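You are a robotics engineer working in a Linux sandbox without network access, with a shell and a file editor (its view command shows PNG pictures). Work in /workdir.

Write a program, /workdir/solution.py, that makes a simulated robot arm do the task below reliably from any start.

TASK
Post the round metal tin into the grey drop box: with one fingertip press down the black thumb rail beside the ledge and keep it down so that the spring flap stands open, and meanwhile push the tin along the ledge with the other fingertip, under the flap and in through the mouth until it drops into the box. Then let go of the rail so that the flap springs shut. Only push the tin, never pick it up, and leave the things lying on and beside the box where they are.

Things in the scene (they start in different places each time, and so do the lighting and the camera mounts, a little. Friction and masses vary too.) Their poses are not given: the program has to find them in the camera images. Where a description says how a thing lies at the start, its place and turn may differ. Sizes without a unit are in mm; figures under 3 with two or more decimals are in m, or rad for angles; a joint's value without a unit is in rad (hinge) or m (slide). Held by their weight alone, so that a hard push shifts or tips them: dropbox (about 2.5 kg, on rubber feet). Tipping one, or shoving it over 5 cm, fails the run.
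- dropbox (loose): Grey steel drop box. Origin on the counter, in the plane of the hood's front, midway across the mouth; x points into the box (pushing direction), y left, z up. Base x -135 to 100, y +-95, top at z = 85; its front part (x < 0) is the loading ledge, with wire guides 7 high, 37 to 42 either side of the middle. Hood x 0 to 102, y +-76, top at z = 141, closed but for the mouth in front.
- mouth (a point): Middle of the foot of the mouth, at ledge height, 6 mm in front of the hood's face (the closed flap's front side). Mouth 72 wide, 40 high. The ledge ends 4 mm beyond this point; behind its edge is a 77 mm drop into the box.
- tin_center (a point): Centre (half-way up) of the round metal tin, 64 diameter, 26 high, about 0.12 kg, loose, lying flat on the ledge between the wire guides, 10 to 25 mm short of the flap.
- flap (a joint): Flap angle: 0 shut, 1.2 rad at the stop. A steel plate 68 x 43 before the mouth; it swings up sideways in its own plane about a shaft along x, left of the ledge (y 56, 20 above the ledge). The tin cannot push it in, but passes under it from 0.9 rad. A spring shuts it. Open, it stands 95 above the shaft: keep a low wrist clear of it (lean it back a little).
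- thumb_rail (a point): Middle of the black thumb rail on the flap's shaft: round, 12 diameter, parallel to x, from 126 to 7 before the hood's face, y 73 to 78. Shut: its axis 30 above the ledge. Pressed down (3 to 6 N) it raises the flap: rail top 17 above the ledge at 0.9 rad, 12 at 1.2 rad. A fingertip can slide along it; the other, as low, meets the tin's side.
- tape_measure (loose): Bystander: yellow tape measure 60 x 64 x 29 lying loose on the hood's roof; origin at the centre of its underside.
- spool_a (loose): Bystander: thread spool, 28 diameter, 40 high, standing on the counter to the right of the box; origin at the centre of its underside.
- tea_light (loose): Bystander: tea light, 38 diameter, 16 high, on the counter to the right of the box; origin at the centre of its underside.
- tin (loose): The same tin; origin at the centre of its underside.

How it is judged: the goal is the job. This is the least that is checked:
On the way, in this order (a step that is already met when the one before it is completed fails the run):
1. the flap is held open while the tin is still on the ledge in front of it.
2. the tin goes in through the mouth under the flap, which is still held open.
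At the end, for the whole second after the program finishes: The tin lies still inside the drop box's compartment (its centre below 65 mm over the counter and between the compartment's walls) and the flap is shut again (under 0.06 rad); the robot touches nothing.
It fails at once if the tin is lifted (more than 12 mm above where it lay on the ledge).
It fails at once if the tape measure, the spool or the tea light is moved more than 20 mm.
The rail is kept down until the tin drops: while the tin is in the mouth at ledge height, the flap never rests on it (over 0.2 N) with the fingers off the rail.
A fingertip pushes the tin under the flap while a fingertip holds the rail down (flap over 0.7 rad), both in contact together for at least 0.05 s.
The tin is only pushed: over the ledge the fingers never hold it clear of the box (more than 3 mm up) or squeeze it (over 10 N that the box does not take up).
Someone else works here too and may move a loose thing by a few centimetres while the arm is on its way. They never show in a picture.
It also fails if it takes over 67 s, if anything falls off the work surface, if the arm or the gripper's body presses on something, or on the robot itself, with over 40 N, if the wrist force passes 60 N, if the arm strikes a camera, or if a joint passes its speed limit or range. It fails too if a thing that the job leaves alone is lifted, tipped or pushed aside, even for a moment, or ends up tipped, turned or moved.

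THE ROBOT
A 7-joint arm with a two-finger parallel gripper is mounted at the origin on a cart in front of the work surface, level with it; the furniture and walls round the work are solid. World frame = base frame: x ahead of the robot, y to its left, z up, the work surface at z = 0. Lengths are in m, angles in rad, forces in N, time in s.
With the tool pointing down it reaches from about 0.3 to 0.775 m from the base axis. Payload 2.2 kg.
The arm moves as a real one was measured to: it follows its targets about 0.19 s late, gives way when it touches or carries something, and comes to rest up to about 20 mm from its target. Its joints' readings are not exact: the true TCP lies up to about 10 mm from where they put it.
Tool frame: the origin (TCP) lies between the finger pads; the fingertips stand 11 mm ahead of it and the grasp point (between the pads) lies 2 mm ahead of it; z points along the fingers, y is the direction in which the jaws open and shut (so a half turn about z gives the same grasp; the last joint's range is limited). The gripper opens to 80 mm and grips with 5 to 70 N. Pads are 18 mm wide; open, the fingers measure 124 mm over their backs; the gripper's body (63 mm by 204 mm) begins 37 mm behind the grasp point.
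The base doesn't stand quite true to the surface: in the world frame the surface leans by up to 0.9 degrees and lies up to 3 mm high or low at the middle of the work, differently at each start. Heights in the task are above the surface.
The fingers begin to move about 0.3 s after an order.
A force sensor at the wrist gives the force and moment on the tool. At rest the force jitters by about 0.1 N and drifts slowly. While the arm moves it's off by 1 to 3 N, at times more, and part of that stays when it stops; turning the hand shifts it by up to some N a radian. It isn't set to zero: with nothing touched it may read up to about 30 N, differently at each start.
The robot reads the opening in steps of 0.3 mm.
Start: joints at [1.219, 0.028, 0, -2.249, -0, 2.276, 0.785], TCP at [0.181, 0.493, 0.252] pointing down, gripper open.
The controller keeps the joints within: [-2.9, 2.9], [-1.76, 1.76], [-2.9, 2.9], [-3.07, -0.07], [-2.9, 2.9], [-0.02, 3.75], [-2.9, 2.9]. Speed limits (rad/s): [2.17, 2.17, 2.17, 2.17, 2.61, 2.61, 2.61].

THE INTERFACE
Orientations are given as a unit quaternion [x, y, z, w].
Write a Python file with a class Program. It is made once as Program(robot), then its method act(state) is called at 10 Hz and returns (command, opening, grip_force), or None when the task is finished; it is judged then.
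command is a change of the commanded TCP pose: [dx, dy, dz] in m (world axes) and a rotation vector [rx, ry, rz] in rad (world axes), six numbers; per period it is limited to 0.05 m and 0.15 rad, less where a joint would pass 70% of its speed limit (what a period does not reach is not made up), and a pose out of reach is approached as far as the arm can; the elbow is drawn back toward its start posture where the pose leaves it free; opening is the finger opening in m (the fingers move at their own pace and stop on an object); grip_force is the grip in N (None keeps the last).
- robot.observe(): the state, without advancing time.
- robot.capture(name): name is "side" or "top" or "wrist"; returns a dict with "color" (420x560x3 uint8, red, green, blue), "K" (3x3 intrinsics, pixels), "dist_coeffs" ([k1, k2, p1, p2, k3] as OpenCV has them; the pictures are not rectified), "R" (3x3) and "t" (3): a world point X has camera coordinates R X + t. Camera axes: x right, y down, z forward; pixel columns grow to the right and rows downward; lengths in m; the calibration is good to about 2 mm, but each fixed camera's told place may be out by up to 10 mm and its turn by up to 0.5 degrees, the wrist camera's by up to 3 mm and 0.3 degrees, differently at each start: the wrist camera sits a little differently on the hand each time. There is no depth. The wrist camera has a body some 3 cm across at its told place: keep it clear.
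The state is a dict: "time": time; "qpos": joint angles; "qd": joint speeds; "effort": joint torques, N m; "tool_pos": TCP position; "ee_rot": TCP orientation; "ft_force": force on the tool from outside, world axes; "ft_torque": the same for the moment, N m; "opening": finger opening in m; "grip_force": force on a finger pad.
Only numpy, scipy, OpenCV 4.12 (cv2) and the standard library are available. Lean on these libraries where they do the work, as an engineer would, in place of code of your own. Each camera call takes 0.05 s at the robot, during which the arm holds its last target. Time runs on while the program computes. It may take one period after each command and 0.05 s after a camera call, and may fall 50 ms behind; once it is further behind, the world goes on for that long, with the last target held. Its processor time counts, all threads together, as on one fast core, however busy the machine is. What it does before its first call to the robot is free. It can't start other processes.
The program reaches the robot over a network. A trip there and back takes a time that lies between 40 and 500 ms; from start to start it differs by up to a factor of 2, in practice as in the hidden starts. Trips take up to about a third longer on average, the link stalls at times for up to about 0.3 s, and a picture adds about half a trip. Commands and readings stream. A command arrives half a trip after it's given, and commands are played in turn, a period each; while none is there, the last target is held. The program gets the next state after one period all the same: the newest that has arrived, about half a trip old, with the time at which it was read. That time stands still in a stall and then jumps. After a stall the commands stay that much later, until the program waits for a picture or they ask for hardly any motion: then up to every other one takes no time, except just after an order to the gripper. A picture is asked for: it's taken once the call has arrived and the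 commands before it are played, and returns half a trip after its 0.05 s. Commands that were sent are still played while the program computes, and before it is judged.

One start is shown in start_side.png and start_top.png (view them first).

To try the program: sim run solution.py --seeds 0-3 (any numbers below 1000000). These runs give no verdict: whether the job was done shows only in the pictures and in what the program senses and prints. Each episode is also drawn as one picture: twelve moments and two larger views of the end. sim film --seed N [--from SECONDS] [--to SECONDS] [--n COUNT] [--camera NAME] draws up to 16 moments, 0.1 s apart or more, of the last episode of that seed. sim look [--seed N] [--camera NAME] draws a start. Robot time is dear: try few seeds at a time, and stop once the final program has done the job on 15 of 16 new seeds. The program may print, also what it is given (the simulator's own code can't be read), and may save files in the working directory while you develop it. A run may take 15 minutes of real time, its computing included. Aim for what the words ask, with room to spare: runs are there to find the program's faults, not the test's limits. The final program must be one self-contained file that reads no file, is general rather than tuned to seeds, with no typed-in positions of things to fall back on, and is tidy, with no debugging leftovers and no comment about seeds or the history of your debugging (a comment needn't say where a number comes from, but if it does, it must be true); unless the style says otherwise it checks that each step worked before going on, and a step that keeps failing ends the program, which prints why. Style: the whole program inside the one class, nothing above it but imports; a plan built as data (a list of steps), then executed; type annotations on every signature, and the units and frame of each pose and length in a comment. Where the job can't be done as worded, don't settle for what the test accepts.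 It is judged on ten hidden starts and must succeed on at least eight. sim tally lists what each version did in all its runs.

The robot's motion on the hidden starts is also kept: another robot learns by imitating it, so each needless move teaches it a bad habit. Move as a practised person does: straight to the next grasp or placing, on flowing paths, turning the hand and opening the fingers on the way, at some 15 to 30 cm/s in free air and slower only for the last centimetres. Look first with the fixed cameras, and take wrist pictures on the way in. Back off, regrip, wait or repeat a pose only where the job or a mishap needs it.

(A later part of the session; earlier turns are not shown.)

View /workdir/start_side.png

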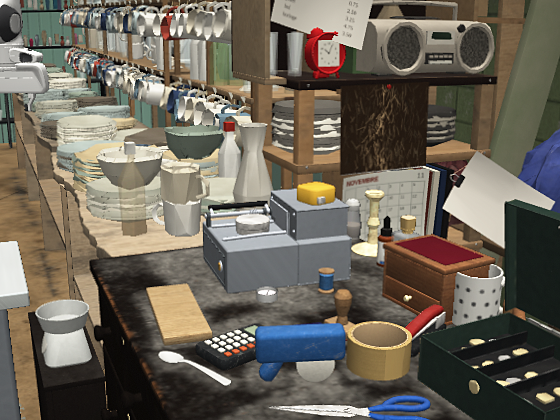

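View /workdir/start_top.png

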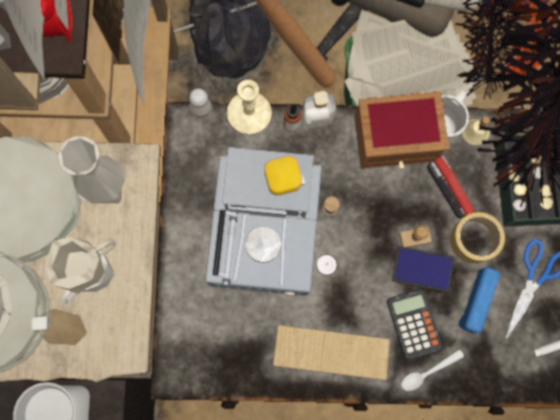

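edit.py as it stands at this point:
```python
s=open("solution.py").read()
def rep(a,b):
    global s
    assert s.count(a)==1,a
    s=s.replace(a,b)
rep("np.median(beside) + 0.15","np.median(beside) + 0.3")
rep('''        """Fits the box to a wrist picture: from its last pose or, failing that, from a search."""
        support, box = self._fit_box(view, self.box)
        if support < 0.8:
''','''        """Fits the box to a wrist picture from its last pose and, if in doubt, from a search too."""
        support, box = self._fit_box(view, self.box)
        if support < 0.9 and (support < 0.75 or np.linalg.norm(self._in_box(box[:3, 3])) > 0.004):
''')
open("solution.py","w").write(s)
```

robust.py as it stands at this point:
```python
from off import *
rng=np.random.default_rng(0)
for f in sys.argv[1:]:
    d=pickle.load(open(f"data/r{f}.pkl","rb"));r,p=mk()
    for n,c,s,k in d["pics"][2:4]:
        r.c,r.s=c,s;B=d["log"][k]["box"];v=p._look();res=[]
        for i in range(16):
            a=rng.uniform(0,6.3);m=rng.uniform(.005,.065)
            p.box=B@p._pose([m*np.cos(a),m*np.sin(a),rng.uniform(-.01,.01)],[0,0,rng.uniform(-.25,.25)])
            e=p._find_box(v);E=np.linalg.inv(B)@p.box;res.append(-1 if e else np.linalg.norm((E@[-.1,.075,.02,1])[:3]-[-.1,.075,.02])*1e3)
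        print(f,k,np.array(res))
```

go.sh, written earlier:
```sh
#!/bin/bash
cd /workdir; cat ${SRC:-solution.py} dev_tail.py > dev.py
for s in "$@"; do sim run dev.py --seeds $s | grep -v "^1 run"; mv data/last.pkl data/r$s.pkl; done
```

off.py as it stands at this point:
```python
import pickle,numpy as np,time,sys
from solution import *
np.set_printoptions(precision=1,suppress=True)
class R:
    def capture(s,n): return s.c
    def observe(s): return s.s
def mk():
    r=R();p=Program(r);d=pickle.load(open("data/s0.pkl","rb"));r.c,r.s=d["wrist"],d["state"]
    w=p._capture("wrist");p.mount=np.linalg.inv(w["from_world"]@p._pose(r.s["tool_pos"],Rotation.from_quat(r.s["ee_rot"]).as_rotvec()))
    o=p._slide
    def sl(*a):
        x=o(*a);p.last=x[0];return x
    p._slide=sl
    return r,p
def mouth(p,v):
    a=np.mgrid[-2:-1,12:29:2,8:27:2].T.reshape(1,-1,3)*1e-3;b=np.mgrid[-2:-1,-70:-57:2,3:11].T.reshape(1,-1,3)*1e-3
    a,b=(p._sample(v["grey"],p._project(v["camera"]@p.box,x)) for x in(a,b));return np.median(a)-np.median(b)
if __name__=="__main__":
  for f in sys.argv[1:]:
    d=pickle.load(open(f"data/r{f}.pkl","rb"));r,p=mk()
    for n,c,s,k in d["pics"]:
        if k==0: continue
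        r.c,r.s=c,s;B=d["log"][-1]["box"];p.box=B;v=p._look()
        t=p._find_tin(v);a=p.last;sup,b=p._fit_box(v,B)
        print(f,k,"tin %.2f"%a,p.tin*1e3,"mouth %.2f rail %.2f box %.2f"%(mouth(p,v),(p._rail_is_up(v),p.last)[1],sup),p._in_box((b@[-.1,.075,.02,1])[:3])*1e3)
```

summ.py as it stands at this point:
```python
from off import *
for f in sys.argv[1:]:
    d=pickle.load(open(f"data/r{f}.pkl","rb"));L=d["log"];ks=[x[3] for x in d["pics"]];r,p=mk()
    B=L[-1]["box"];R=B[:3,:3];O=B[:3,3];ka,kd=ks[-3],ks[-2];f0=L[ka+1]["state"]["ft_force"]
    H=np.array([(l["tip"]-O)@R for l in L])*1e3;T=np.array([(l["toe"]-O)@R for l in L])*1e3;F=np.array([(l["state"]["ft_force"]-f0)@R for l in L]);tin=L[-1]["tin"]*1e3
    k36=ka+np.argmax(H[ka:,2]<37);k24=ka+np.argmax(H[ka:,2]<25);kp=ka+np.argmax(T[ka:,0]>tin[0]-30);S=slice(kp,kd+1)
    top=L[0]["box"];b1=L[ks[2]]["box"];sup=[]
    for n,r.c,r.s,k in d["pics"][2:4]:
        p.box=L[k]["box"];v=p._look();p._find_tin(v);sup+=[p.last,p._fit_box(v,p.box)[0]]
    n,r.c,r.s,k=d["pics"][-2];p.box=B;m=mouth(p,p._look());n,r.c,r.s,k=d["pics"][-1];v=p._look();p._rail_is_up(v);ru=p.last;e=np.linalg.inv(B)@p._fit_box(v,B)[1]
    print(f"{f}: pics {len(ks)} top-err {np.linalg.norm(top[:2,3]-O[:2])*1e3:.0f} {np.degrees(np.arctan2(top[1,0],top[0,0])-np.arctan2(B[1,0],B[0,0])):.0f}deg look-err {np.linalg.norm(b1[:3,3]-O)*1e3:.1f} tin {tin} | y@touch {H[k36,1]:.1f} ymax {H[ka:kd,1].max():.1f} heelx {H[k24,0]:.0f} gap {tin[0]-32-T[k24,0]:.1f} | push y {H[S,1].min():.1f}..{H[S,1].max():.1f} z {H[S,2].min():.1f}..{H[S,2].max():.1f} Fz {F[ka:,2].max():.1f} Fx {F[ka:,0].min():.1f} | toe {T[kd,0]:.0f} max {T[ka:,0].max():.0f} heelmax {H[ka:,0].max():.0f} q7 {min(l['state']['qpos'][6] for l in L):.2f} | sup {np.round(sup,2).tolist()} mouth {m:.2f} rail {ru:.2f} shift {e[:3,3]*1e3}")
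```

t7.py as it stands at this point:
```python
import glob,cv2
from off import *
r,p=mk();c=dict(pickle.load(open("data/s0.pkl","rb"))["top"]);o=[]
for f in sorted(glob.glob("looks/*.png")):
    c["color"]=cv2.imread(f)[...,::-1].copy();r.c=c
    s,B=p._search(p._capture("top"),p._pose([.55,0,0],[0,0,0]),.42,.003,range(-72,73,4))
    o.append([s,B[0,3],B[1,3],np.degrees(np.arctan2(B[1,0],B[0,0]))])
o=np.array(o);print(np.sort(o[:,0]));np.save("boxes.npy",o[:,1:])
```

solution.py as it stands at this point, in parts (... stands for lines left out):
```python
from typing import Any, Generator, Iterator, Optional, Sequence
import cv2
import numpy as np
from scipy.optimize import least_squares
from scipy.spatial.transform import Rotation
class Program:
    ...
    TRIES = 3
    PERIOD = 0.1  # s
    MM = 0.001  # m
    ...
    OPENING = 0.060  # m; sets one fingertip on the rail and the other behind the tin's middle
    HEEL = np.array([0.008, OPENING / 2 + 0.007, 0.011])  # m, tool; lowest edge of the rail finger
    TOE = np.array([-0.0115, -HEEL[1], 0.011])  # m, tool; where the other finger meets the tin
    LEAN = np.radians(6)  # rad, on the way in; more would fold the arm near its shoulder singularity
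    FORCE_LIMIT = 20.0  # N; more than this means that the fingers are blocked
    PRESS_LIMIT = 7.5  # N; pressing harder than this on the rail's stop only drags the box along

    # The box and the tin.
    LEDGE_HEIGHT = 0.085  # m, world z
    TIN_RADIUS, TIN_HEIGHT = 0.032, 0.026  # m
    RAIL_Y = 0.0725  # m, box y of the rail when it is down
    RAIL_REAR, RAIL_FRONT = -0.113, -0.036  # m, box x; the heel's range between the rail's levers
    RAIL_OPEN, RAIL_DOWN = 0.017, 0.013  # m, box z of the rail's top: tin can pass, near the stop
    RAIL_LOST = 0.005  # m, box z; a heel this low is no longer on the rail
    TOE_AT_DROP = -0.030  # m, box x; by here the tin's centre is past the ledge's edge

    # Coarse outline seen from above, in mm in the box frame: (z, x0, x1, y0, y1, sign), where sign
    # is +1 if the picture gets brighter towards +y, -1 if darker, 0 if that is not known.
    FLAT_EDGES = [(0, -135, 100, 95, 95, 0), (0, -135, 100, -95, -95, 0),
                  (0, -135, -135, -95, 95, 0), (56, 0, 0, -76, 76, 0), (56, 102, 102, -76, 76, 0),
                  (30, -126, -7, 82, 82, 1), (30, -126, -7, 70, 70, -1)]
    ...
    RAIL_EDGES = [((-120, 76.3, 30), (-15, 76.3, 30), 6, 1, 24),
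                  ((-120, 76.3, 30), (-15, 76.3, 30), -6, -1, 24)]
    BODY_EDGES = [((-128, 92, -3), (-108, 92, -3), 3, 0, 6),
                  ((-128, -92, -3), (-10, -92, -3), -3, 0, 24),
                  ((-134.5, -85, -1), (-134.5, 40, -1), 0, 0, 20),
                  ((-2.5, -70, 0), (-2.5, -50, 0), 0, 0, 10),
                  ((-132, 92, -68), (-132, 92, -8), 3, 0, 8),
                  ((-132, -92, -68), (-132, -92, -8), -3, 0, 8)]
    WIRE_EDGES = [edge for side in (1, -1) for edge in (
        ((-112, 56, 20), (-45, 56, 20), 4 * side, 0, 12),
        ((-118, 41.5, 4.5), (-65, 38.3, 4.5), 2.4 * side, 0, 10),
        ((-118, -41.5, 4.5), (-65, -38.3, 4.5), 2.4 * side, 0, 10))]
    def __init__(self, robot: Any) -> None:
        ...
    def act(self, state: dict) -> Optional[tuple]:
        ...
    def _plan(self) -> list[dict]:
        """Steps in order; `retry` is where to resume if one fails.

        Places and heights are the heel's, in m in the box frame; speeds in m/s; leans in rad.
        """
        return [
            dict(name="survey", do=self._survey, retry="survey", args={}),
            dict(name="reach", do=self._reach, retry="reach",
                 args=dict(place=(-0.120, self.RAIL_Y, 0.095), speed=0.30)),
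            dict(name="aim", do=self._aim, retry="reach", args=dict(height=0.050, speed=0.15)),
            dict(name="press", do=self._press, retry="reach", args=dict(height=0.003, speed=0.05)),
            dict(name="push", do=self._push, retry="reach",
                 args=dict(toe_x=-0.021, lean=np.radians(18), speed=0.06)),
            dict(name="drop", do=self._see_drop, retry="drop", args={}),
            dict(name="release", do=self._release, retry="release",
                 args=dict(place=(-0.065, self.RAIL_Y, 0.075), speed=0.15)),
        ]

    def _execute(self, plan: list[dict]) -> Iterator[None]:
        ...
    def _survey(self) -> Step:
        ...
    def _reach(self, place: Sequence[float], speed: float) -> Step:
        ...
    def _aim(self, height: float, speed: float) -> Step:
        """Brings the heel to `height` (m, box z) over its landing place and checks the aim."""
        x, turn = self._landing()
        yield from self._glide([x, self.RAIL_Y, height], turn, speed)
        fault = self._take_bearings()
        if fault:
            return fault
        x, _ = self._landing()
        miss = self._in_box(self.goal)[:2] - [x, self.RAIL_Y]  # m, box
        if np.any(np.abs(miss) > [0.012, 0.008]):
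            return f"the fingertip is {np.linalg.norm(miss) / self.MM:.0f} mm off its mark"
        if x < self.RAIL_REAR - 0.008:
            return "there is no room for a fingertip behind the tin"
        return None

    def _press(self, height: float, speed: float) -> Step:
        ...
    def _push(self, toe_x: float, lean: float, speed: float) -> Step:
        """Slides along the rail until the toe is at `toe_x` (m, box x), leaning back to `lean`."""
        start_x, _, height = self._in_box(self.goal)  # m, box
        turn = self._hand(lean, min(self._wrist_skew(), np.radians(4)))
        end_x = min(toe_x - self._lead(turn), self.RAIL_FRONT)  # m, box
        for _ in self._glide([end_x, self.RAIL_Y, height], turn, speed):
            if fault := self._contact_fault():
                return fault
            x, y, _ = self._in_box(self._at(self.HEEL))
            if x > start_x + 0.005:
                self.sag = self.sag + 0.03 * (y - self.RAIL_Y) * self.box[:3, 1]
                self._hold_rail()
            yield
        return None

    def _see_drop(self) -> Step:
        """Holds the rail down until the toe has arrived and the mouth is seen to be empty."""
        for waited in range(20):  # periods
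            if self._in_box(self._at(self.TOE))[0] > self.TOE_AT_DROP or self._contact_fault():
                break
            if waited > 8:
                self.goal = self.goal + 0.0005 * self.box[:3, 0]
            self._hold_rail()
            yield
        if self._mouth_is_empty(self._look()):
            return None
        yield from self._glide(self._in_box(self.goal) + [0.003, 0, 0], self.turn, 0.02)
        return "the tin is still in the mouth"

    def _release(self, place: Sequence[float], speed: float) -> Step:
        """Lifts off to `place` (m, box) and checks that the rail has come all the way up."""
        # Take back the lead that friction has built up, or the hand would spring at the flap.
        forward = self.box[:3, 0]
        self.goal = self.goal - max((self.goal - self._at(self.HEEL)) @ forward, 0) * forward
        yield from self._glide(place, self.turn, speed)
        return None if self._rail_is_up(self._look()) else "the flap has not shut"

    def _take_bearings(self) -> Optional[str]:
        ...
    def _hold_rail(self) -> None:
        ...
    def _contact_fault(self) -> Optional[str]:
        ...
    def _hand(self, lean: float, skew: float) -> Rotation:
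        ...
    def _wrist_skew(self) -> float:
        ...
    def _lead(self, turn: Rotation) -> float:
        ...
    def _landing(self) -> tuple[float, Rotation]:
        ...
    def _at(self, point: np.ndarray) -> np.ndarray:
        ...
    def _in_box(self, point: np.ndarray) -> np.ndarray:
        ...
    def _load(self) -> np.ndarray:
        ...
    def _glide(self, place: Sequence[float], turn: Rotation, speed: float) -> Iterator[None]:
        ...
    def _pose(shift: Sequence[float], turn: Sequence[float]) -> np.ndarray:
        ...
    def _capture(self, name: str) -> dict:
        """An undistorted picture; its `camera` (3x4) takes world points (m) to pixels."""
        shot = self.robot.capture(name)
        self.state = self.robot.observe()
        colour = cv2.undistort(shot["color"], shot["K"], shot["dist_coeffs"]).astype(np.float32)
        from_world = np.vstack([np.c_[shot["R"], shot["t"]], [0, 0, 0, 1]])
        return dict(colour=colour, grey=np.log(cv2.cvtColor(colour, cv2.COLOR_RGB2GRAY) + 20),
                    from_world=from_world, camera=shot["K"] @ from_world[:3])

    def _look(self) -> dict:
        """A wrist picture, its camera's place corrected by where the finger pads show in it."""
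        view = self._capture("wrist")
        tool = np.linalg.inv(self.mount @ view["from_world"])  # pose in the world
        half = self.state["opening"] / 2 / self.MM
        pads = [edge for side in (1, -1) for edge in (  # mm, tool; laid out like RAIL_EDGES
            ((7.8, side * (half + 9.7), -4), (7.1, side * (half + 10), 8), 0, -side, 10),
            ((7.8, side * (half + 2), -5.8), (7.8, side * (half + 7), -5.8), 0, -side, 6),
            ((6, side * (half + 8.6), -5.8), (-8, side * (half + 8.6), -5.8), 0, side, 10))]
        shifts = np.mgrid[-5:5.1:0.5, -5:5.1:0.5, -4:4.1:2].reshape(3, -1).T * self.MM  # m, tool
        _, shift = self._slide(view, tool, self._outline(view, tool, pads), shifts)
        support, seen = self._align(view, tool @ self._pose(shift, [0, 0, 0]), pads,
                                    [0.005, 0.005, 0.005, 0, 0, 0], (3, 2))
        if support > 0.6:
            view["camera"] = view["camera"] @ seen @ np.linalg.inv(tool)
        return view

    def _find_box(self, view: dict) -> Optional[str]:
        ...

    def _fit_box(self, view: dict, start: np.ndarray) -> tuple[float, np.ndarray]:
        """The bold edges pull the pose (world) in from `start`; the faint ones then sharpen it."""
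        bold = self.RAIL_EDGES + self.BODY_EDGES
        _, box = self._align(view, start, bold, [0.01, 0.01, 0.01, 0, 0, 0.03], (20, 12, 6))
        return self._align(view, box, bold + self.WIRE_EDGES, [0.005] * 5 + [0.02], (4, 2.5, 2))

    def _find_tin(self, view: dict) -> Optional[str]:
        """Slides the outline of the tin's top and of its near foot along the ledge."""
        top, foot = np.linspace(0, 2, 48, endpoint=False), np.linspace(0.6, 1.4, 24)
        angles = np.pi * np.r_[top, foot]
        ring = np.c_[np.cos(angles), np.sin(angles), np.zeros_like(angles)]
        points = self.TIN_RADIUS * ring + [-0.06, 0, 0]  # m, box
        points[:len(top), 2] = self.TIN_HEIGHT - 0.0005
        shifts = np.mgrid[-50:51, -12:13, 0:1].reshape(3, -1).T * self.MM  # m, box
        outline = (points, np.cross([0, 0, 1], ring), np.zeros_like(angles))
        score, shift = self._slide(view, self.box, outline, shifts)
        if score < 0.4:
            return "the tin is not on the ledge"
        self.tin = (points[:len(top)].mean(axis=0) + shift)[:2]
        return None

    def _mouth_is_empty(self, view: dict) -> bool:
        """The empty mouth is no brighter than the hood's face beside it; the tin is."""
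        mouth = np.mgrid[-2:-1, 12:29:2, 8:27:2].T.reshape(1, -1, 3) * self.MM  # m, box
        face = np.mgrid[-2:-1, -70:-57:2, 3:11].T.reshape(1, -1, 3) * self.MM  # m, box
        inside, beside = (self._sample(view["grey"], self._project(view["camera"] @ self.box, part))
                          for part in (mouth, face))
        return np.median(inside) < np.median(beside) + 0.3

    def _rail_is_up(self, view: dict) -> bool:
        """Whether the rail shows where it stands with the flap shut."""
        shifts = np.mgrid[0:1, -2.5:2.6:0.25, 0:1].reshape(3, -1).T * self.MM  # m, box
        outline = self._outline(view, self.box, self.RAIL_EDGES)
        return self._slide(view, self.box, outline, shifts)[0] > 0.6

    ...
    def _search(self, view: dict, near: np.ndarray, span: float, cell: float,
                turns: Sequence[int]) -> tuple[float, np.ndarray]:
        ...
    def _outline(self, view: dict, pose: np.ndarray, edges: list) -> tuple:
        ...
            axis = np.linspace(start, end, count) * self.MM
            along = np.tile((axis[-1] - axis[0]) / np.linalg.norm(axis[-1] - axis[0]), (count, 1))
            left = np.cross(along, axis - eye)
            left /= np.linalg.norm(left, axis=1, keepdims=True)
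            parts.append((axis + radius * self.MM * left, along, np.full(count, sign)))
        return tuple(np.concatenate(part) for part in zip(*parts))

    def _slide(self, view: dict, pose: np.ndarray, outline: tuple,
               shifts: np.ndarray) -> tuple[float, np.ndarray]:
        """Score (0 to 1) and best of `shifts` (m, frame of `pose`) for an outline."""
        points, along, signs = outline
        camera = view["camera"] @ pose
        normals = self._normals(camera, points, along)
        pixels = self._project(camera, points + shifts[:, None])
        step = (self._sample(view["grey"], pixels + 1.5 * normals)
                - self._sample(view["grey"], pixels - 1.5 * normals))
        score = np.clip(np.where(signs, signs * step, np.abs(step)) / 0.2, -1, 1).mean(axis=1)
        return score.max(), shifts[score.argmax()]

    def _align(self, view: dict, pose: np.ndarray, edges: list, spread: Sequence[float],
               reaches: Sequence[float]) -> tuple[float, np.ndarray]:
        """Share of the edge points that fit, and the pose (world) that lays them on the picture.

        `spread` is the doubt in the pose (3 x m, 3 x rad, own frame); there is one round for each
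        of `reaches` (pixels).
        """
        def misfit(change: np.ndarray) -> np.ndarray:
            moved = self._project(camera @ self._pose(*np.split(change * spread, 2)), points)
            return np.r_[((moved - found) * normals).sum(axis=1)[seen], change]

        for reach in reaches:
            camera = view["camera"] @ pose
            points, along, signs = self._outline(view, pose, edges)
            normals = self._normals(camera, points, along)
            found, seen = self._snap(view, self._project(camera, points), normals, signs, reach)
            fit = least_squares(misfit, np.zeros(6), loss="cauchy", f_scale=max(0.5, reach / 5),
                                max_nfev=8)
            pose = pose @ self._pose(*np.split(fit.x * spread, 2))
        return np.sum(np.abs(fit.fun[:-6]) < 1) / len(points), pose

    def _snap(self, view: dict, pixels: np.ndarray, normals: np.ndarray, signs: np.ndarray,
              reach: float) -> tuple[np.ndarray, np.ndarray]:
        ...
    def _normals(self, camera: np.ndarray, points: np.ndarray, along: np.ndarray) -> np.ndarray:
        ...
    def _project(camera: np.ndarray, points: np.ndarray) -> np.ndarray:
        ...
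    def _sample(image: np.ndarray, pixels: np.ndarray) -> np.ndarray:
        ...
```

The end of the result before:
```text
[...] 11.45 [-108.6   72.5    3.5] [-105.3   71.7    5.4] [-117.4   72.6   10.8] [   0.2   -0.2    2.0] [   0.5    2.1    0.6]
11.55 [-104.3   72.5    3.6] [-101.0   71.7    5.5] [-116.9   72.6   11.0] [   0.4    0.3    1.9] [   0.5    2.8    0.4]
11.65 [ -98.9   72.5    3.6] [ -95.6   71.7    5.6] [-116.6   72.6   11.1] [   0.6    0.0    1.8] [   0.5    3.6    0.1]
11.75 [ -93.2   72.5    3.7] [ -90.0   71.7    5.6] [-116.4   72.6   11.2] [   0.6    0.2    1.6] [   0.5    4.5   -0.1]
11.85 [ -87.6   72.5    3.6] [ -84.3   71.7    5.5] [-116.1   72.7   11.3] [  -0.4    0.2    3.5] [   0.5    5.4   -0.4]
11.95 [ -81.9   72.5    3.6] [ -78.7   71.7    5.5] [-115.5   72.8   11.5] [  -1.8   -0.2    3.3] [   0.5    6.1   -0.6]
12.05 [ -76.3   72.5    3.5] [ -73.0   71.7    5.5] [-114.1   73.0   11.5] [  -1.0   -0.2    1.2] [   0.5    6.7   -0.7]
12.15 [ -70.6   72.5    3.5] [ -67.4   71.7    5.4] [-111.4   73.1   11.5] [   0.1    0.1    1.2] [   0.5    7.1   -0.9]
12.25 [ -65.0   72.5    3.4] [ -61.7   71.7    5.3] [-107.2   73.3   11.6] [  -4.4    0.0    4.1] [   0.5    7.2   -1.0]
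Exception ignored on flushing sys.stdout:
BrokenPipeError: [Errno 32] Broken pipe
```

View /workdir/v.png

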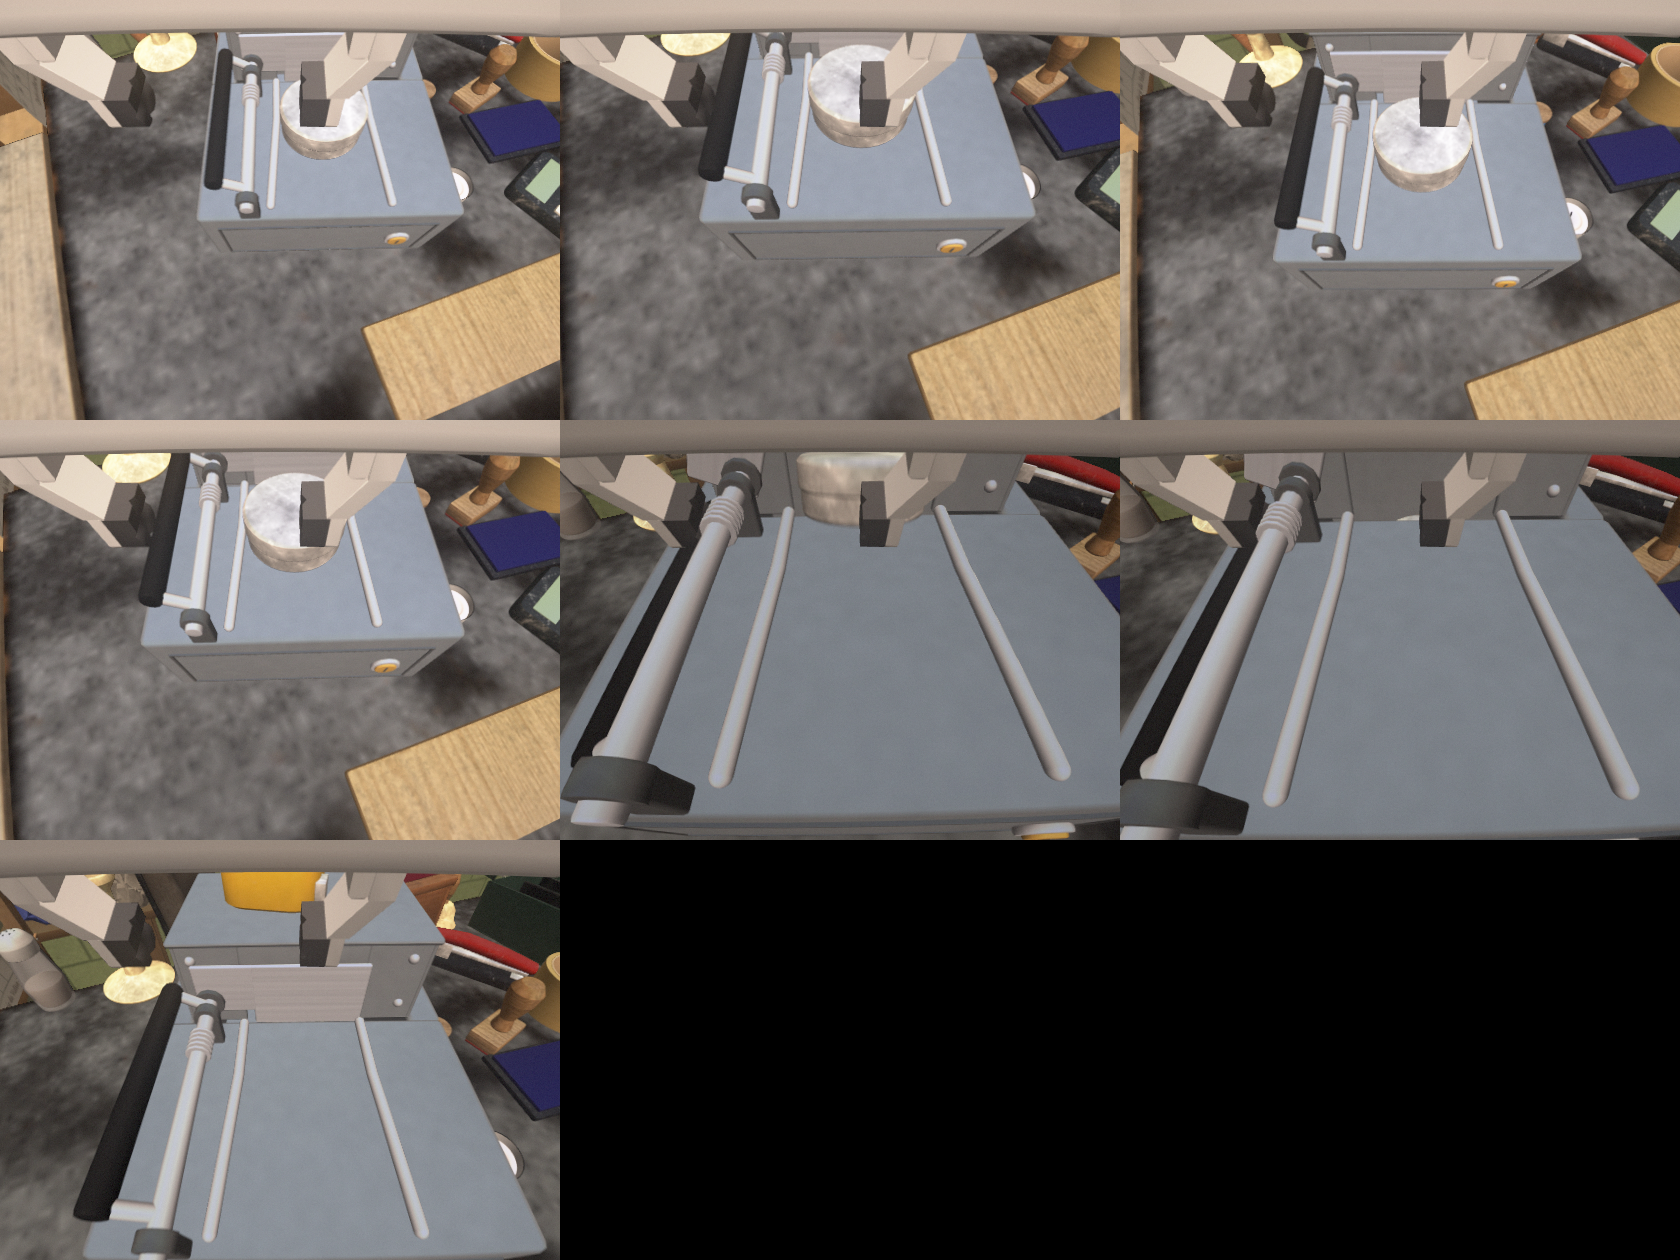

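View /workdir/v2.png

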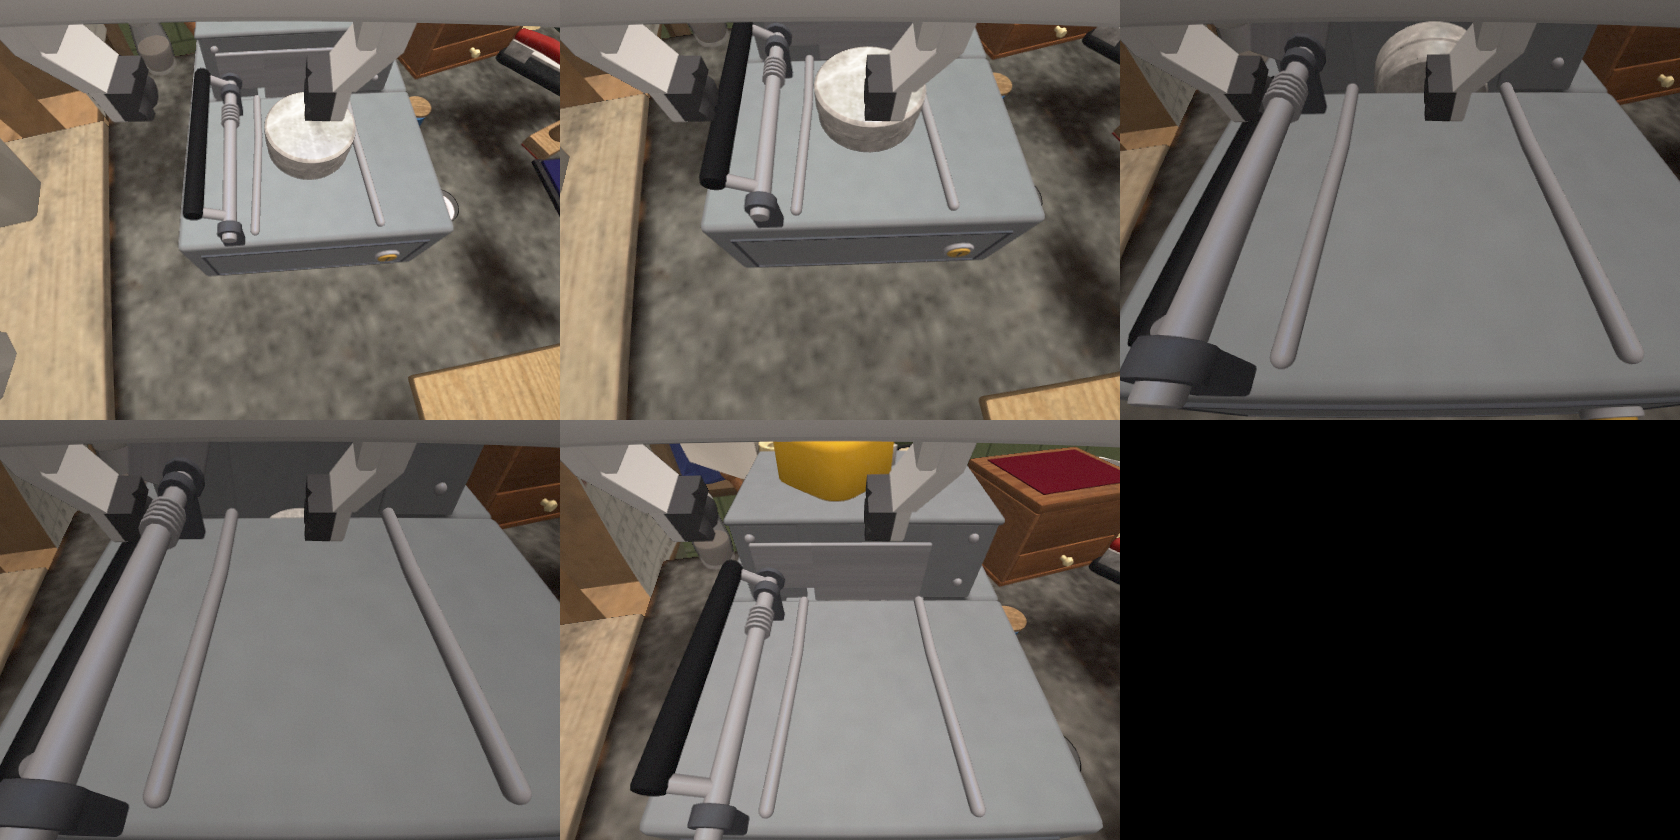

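```bash
cd /workdir; cat > edit.py <<'E'
s=open("solution.py").read()
def rep(a,b):
    global s
    assert s.count(a)==1,a
    s=s.replace(a,b)
rep("RAIL_REAR, RAIL_FRONT = -0.113, -0.036  # m, box x; the heel's range between the rail's levers","RAIL_REAR, RAIL_FRONT = -0.110, -0.033  # m, box x; the heel's range between the rail's levers")
rep("toe_x=-0.021","toe_x=-0.016")
rep('''        """Slides along the rail until the toe is at `toe_x` (m, box x), leaning back to `lean`."""
''','''        """Slides along the rail, leaning back to `lean` (rad) to keep the hand clear of the flap.

        The toe is sent to `toe_x` (m, box x); friction stops it some millimetres short of that.
        """
''')
rep("self.goal + 0.0005 * self.box[:3, 0]","self.goal + 0.001 * self.box[:3, 0]")
rep('''        self.goal = self.goal - max((self.goal - self._at(self.HEEL)) @ forward, 0) * forward
''','''        self.goal = self.goal - ((self.goal - self._at(self.HEEL)) @ forward + 0.005) * forward
''')
rep('''        if np.any(np.abs(miss) > [0.012, 0.008]):
''','''        if not (-0.012 < miss[0] < 0.005 and abs(miss[1]) < 0.008):
''')
rep('''        return dict(colour=colour, grey=np.log(cv2.cvtColor(colour, cv2.COLOR_RGB2GRAY) + 20),
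''','''        return dict(colour=colour, grey=np.log(cv2.cvtColor(colour, cv2.COLOR_RGB2GRAY) + 20),
                    warmth=cv2.blur(np.log((colour[..., 0] + 20) / (colour[..., 2] + 20)), (2, 2)),
'''.replace("(2, 2)","(3, 3)"))
rep('''        _, shift = self._slide(view, tool, self._outline(view, tool, pads), shifts)
''','''        shift = shifts[self._rate(view, tool, self._outline(view, tool, pads), shifts).argmax()]
''')
a=s.index("    def _find_tin(");b=s.index("    def _mouth_is_empty")
s=s[:a]+'''    def _find_tin(self, view: dict) -> Optional[str]:
        """Finds the tin by its bright lid, and by its foot, which is less blue than the ledge."""
        centres = np.mgrid[-112:-9, -12:13, 0:1].reshape(3, -1).T * self.MM  # m, box
        lid = self._rim(self.TIN_HEIGHT - 0.0005, np.linspace(0, 2 * np.pi, 48, endpoint=False))
        foot = self._rim(0, np.pi * np.linspace(0.6, 1.4, 24))
        scores = (self._rate(view, self.box, lid, centres)
                  + self._rate(view, self.box, foot, centres, "warmth", 0.06)) / 2
        if scores.max() < 0.45:
            return "the tin is not on the ledge"
        self.tin = centres[scores.argmax(), :2]
        return None

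    def _rim(self, height: float, angles: np.ndarray) -> tuple:
        """Outline round the tin at `height` (m), about the middle of its underside."""
        ring = np.c_[np.cos(angles), np.sin(angles), np.zeros_like(angles)]
        return self.TIN_RADIUS * ring + [0, 0, height], np.cross([0, 0, 1], ring), np.ones(len(ring))

'''+s[b:]
rep("self._slide(view, self.box, outline, shifts)[0] > 0.6","self._rate(view, self.box, outline, shifts).max() > 0.6")
a=s.index("    def _slide(");b=s.index("    def _align(")
s=s[:a]+'''    def _rate(self, view: dict, pose: np.ndarray, outline: tuple, shifts: np.ndarray,
              channel: str = "grey", contrast: float = 0.2) -> np.ndarray:
        """Scores an outline at each of `shifts` (m, frame of the world pose `pose`).

        The score is 1 if `channel` steps the right way by `contrast` or more all along it.
        """
        points, along, signs = outline
        camera = view["camera"] @ pose
        normals = self._normals(camera, points + shifts.mean(axis=0), along)
        pixels = self._project(camera, points + shifts[:, None])
        step = (self._sample(view[channel], pixels + 1.5 * normals)
                - self._sample(view[channel], pixels - 1.5 * normals))
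        return np.clip(signs * step / contrast, -1, 1).mean(axis=1)

'''+s[b:]
open("solution.py","w").write(s)
s=open("off.py").read()
s=s.replace("o=p._slide","o=p._rate;p.all=[]").replace("p.last=x[0];return x","p.all.append(x);p.last=x.max();return x").replace("p._slide=sl","p._rate=sl")
s=s.replace("a=p.last;","a=tinsc(p);").replace('"tin %.2f"%a','"tin %.2f (lid %.2f foot %.2f) runner-up %.2f"%a')
s=s.replace("def mouth(",'''def tinsc(p):
    a,b=p.all[-2:];s=(a+b)/2;k=s.argmax();c=np.mgrid[-112:-9,-12:13].reshape(2,-1).T
    return s[k],a[k],b[k],s[abs(c[:,0]-c[k,0])>4].max()
def mouth(''')
open("off.py","w").write(s)
s=open("summ.py").read().replace("sup+=[p.last,","sup+=[tinsc(p)[0],tinsc(p)[3],")
open("summ.py","w").write(s)
E
python3 edit.py; python3 off.py 0 109 138 103 200 201 202 203 | cut -c1-100
```

```text
0 29 tin 0.70 (lid 0.41 foot 0.99) runner-up 0.31 [-48.   2.] mouth 0.17 rail 1.00 box 0.98 [-99.6  
0 36 tin 0.64 (lid 0.32 foot 0.95) runner-up 0.26 [-48.   2.] mouth 0.17 rail 1.00 box 0.94 [-100.  
0 66 tin 0.66 (lid 0.51 foot 0.81) runner-up 0.27 [-48.   3.] mouth 0.76 rail 0.13 box 0.47 [-100.5 
0 81 tin 0.40 (lid 0.06 foot 0.74) runner-up 0.29 [-48.   3.] mouth 0.48 rail 0.05 box 0.42 [-98.3  
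0 97 tin 0.56 (lid 0.43 foot 0.69) runner-up 0.38 [-12.   1.] mouth 0.77 rail 0.07 box 0.38 [-99.4  
0 114 tin 0.09 (lid 0.15 foot 0.03) runner-up 0.09 [-12.   1.] mouth 0.02 rail 0.02 box 0.27 [-106.2
0 127 tin 0.10 (lid 0.22 foot -0.02) runner-up 0.10 [-12.   1.] mouth 0.16 rail 1.00 box 0.77 [-101.
109 28 tin 0.82 (lid 0.80 foot 0.83) runner-up 0.63 [-54.  -2.] mouth 0.22 rail 0.99 box 0.97 [-100.
109 38 tin 0.72 (lid 0.48 foot 0.95) runner-up 0.27 [-52.  -2.] mouth 0.23 rail 0.97 box 0.81 [-100.
109 90 tin 0.11 (lid 0.22 foot -0.00) runner-up 0.09 [-52.  -2.] mouth 0.01 rail 0.07 box 0.42 [-99.
109 102 tin 0.10 (lid 0.15 foot 0.05) runner-up 0.09 [-52.  -2.] mouth 0.22 rail 1.00 box 0.68 [-101
138 35 tin 0.65 (lid 0.48 foot 0.82) runner-up 0.21 [-49.   0.] mouth -0.54 rail 1.00 box 0.93 [-100
138 45 tin 0.63 (lid 0.42 foot 0.85) runner-up 0.19 [-48.   0.] mouth -0.18 rail 0.86 box 0.89 [-100
138 82 tin 0.09 (lid 0.15 foot 0.03) runner-up 0.09 [-48.   0.] mouth -0.01 rail 0.29 box 0.47 [-99.
138 89 tin 0.09 (lid 0.15 foot 0.02) runner-up 0.08 [-48.   0.] mouth -0.01 rail 0.27 box 0.49 [-100
138 101 tin 0.09 (lid 0.16 foot 0.02) runner-up 0.09 [-48.   0.] mouth 0.17 rail 1.00 box 0.80 [-100
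103 31 tin 0.68 (lid 0.35 foot 1.00) runner-up 0.24 [-47.  -3.] mouth 0.23 rail 1.00 box 0.91 [-99.1
103 41 tin 0.65 (lid 0.33 foot 0.98) runner-up 0.19 [-48.  -2.] mouth -0.17 rail 0.89 box 0.83 [-100
103 82 tin 0.11 (lid 0.14 foot 0.08) runner-up 0.09 [-48.  -2.] mouth 0.06 rail 0.09 box 0.43 [-100.
103 93 tin 0.10 (lid 0.20 foot -0.01) runner-up 0.08 [-48.  -2.] mouth 0.19 rail 1.00 box 0.70 [-101
200 32 tin 0.72 (lid 0.44 foot 1.00) runner-up 0.23 [-52.  -1.] mouth -0.24 rail 1.00 box 0.83 [-99.
200 41 tin 0.64 (lid 0.29 foot 1.00) runner-up 0.20 [-52.   0.] mouth -0.25 rail 0.90 box 0.87 [-100
200 81 tin 0.12 (lid 0.19 foot 0.05) runner-up 0.11 [-52.   0.] mouth -0.02 rail -0.02 box 0.34 [-10
200 92 tin 0.12 (lid 0.12 foot 0.11) runner-up 0.11 [-52.   0.] mouth 0.16 rail 0.96 box 0.75 [-101.
201 30 tin 0.75 (lid 0.51 foot 0.99) runner-up 0.25 [-50.  -1.] mouth 0.17 rail 1.00 box 0.93 [-99.5
201 39 tin 0.63 (lid 0.51 foot 0.74) runner-up 0.21 [-51.   0.] mouth -0.21 rail 0.87 box 0.87 [-100
201 77 tin 0.08 (lid 0.12 foot 0.03) runner-up 0.08 [-51.   0.] mouth 0.03 rail -0.00 box 0.25 [-107
201 88 tin 0.10 (lid 0.20 foot -0.00) runner-up 0.08 [-51.   0.] mouth 0.18 rail 0.99 box 0.71 [-101
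202 34 tin 0.74 (lid 0.52 foot 0.95) runner-up 0.22 [-56.  -2.] mouth 0.14 rail 1.00 box 0.93 [-99.7
202 42 tin 0.62 (lid 0.48 foot 0.77) runner-up 0.20 [-56.  -1.] mouth -0.30 rail 0.96 box 0.90 [-100
202 96 tin 0.13 (lid 0.27 foot -0.02) runner-up 0.11 [-56.  -1.] mouth 0.50 rail 0.01 box 0.27 [-100
202 103 tin 0.09 (lid 0.16 foot 0.02) runner-up 0.08 [-56.  -1.] mouth 0.02 rail 0.04 box 0.26 [-98.
202 114 tin 0.11 (lid 0.23 foot -0.02) runner-up 0.08 [-56.  -1.] mouth 0.14 rail 1.00 box 0.76 [-10
203 34 tin 0.69 (lid 0.41 foot 0.98) runner-up 0.42 [-56.   1.] mouth 0.24 rail 1.00 box 0.88 [-99.3
203 43 tin 0.61 (lid 0.25 foot 0.98) runner-up 0.28 [-56.   2.] mouth -0.18 rail 0.88 box 0.86 [-99.
203 50 tin 0.67 (lid 0.34 foot 1.00) runner-up 0.29 [-56.   1.] mouth 0.26 rail 1.00 box 0.93 [-100.
203 58 tin 0.56 (lid 0.11 foot 1.00) runner-up 0.26 [-56.   2.] mouth -0.15 rail 0.94 box 0.90 [-100
203 110 tin 0.13 (lid 0.26 foot 0.00) runner-up 0.12 [-56.   2.] mouth 0.37 rail 0.02 box 0.36 [-101
203 117 tin 0.10 (lid 0.16 foot 0.04) runner-up 0.09 [-56.   2.] mouth 0.00 rail 0.08 box 0.24 [-101
203 128 tin 0.08 (lid 0.16 foot 0.00) runner-up 0.08 [-56.   2.] mouth 0.26 rail 1.00 box 0.74 [-101
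```

```bash
cd /workdir; sed -i 's/if scores.max() < 0.45:/if scores.max() < 0.35:/' solution.py; python3 - <<'E'
import glob,cv2
from off import *
r,p=mk();c=dict(pickle.load(open("data/s0.pkl","rb"))["top"]);o=[]
for f,(x,y,yaw) in zip(sorted(glob.glob("looks/*.png")),np.load("boxes.npy")):
    c["color"]=cv2.imread(f)[...,::-1].copy();r.c=c;v=p._capture("top");P=v["camera"]@p._pose([x,y,.085],[0,0,np.radians(yaw)])
    g=lambda X:np.median(p._sample(v["warmth"],p._project(P,X.T.reshape(1,-1,3)*1e-3)))
    o.append(g(np.mgrid[-65:-45:2,-10:10:2,26:27])-g(np.mgrid[-110:-30:4,-80:-55:4,0:1]))
print(np.sort(np.array(o)*100))
E
python3 robust.py 200 201 202 203; ./go.sh 202 203 204 205;  python3 summ.py 202 203 204 205
```

```text
[ 4.1  4.1  5.   5.3  6.2  6.2  6.3  6.6  6.7  6.7  6.8  6.9  7.1  7.3
  7.6  7.8  7.8  7.8  8.2  8.3  8.3  8.4  8.5  8.5  8.8  8.8  9.   9.
  9.1  9.1  9.3  9.4  9.7  9.8  9.9 10.2 10.3 10.5 10.5 11.4]
200 32 [0.1 0.  0.1 0.1 0.  0.1 0.1 0.  0.  0.1 0.  0.  0.  0.1 0.1 0. ]
200 41 [0. 0. 0. 0. 0. 0. 0. 0. 0. 0. 0. 0. 0. 0. 0. 0.]
201 30 [0. 0. 0. 0. 0. 0. 0. 0. 0. 0. 0. 0. 0. 0. 0. 0.]
201 39 [0. 0. 0. 0. 0. 0. 0. 0. 0. 0. 0. 0. 0. 0. 0. 0.]
202 34 [0.  0.5 0.  0.5 0.  0.1 0.  0.  0.  0.  0.  0.1 0.  0.5 0.1 0.1]
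202 42 [0.3 0.3 0.3 0.3 0.3 0.3 0.3 0.3 0.3 0.2 0.3 0.3 0.3 0.3 0.3 0.3]
203 34 [0.  0.  0.  0.1 0.  0.  0.  0.  0.  0.  0.  0.  0.  0.  0.  0. ]
203 43 [0.  0.  0.  0.  0.  0.  0.  0.  0.  0.  0.1 0.  0.  0.  0.  0. ]
seed 202: ran (15.11 s, 0.62 s of it while the program computed)
  peaks (forces smoothed over 0.04 s; joint_speed as a share of its limit): {'wrist_N': 7.84, 'joint_speed': 0.46}
  printed:
    The tin is in the box and the flap is shut.
seed 202 drawn, picture: /workdir/pics/film_25_202.png
seed 203: ran (14.52 s, 1.02 s of it while the program computed)
  peaks (forces smoothed over 0.04 s; joint_speed as a share of its limit): {'wrist_N': 5.88, 'joint_speed': 0.46}
  printed:
    The tin is in the box and the flap is shut.
seed 203 drawn, picture: /workdir/pics/film_26_203.png
seed 204: ran (14.18 s, 0.53 s of it while the program computed)
  peaks (forces smoothed over 0.04 s; joint_speed as a share of its limit): {'wrist_N': 7.81, 'joint_speed': 0.43}
  printed:
    The tin is in the box and the flap is shut.
seed 204 drawn, picture: /workdir/pics/film_27_204.png
seed 205: ran (15.8 s, 0.53 s of it while the program computed)
  peaks (forces smoothed over 0.04 s; joint_speed as a share of its limit): {'wrist_N': 7.03, 'joint_speed': 0.46}
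  printed:
    The tin is in the box and the flap is shut.
seed 205 drawn, picture: /workdir/pics/film_28_205.png
202: pics 6 top-err 5 -2deg look-err 1.6 tin [-55.  -1.] | y@touch 73.5 ymax 76.9 heelx -108 gap 5.9 | push y 72.3..73.4 z 10.4..11.8 Fz 7.2 Fx -5.5 | toe -26 max -22 heelmax -40 q7 -2.56 | sup [0.74, 0.19, 0.93, 0.6, 0.23, 0.9] mouth 0.02 rail 1.00 shift [-1.5 -0.8 -0.3]
203: pics 6 top-err 25 1deg look-err 1.4 tin [-56.   2.] | y@touch 75.3 ymax 77.1 heelx -109 gap 5.1 | push y 73.2..73.9 z 10.9..12.9 Fz 6.7 Fx -5.0 | toe -19 max -11 heelmax -29 q7 -2.45 | sup [0.66, 0.38, 0.88, 0.57, 0.26, 0.87] mouth 0.00 rail 1.00 shift [-1.6 -1.1  0.5]
204: pics 6 top-err 6 -2deg look-err 1.2 tin [-60.  -2.] | y@touch 75.1 ymax 77.6 heelx -109 gap 5.7 | push y 73.0..73.9 z 9.9..11.4 Fz 6.7 Fx -5.3 | toe -26 max -22 heelmax -40 q7 -2.23 | sup [0.7, 0.29, 0.94, 0.63, 0.22, 0.87] mouth 0.02 rail 1.00 shift [-1.5 -0.8 -0.4]
205: pics 6 top-err 5 -1deg look-err 1.8 tin [-47.  -3.] | y@touch 73.3 ymax 76.9 heelx -106 gap 8.2 | push y 72.1..73.6 z 10.1..12.4 Fz 6.4 Fx -4.9 | toe -20 max -19 heelmax -39 q7 -2.34 | sup [0.62, 0.25, 0.79, 0.53, 0.24, 0.73] mouth 0.05 rail 0.98 shift [ 7.5 -0.6  0. ]
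```

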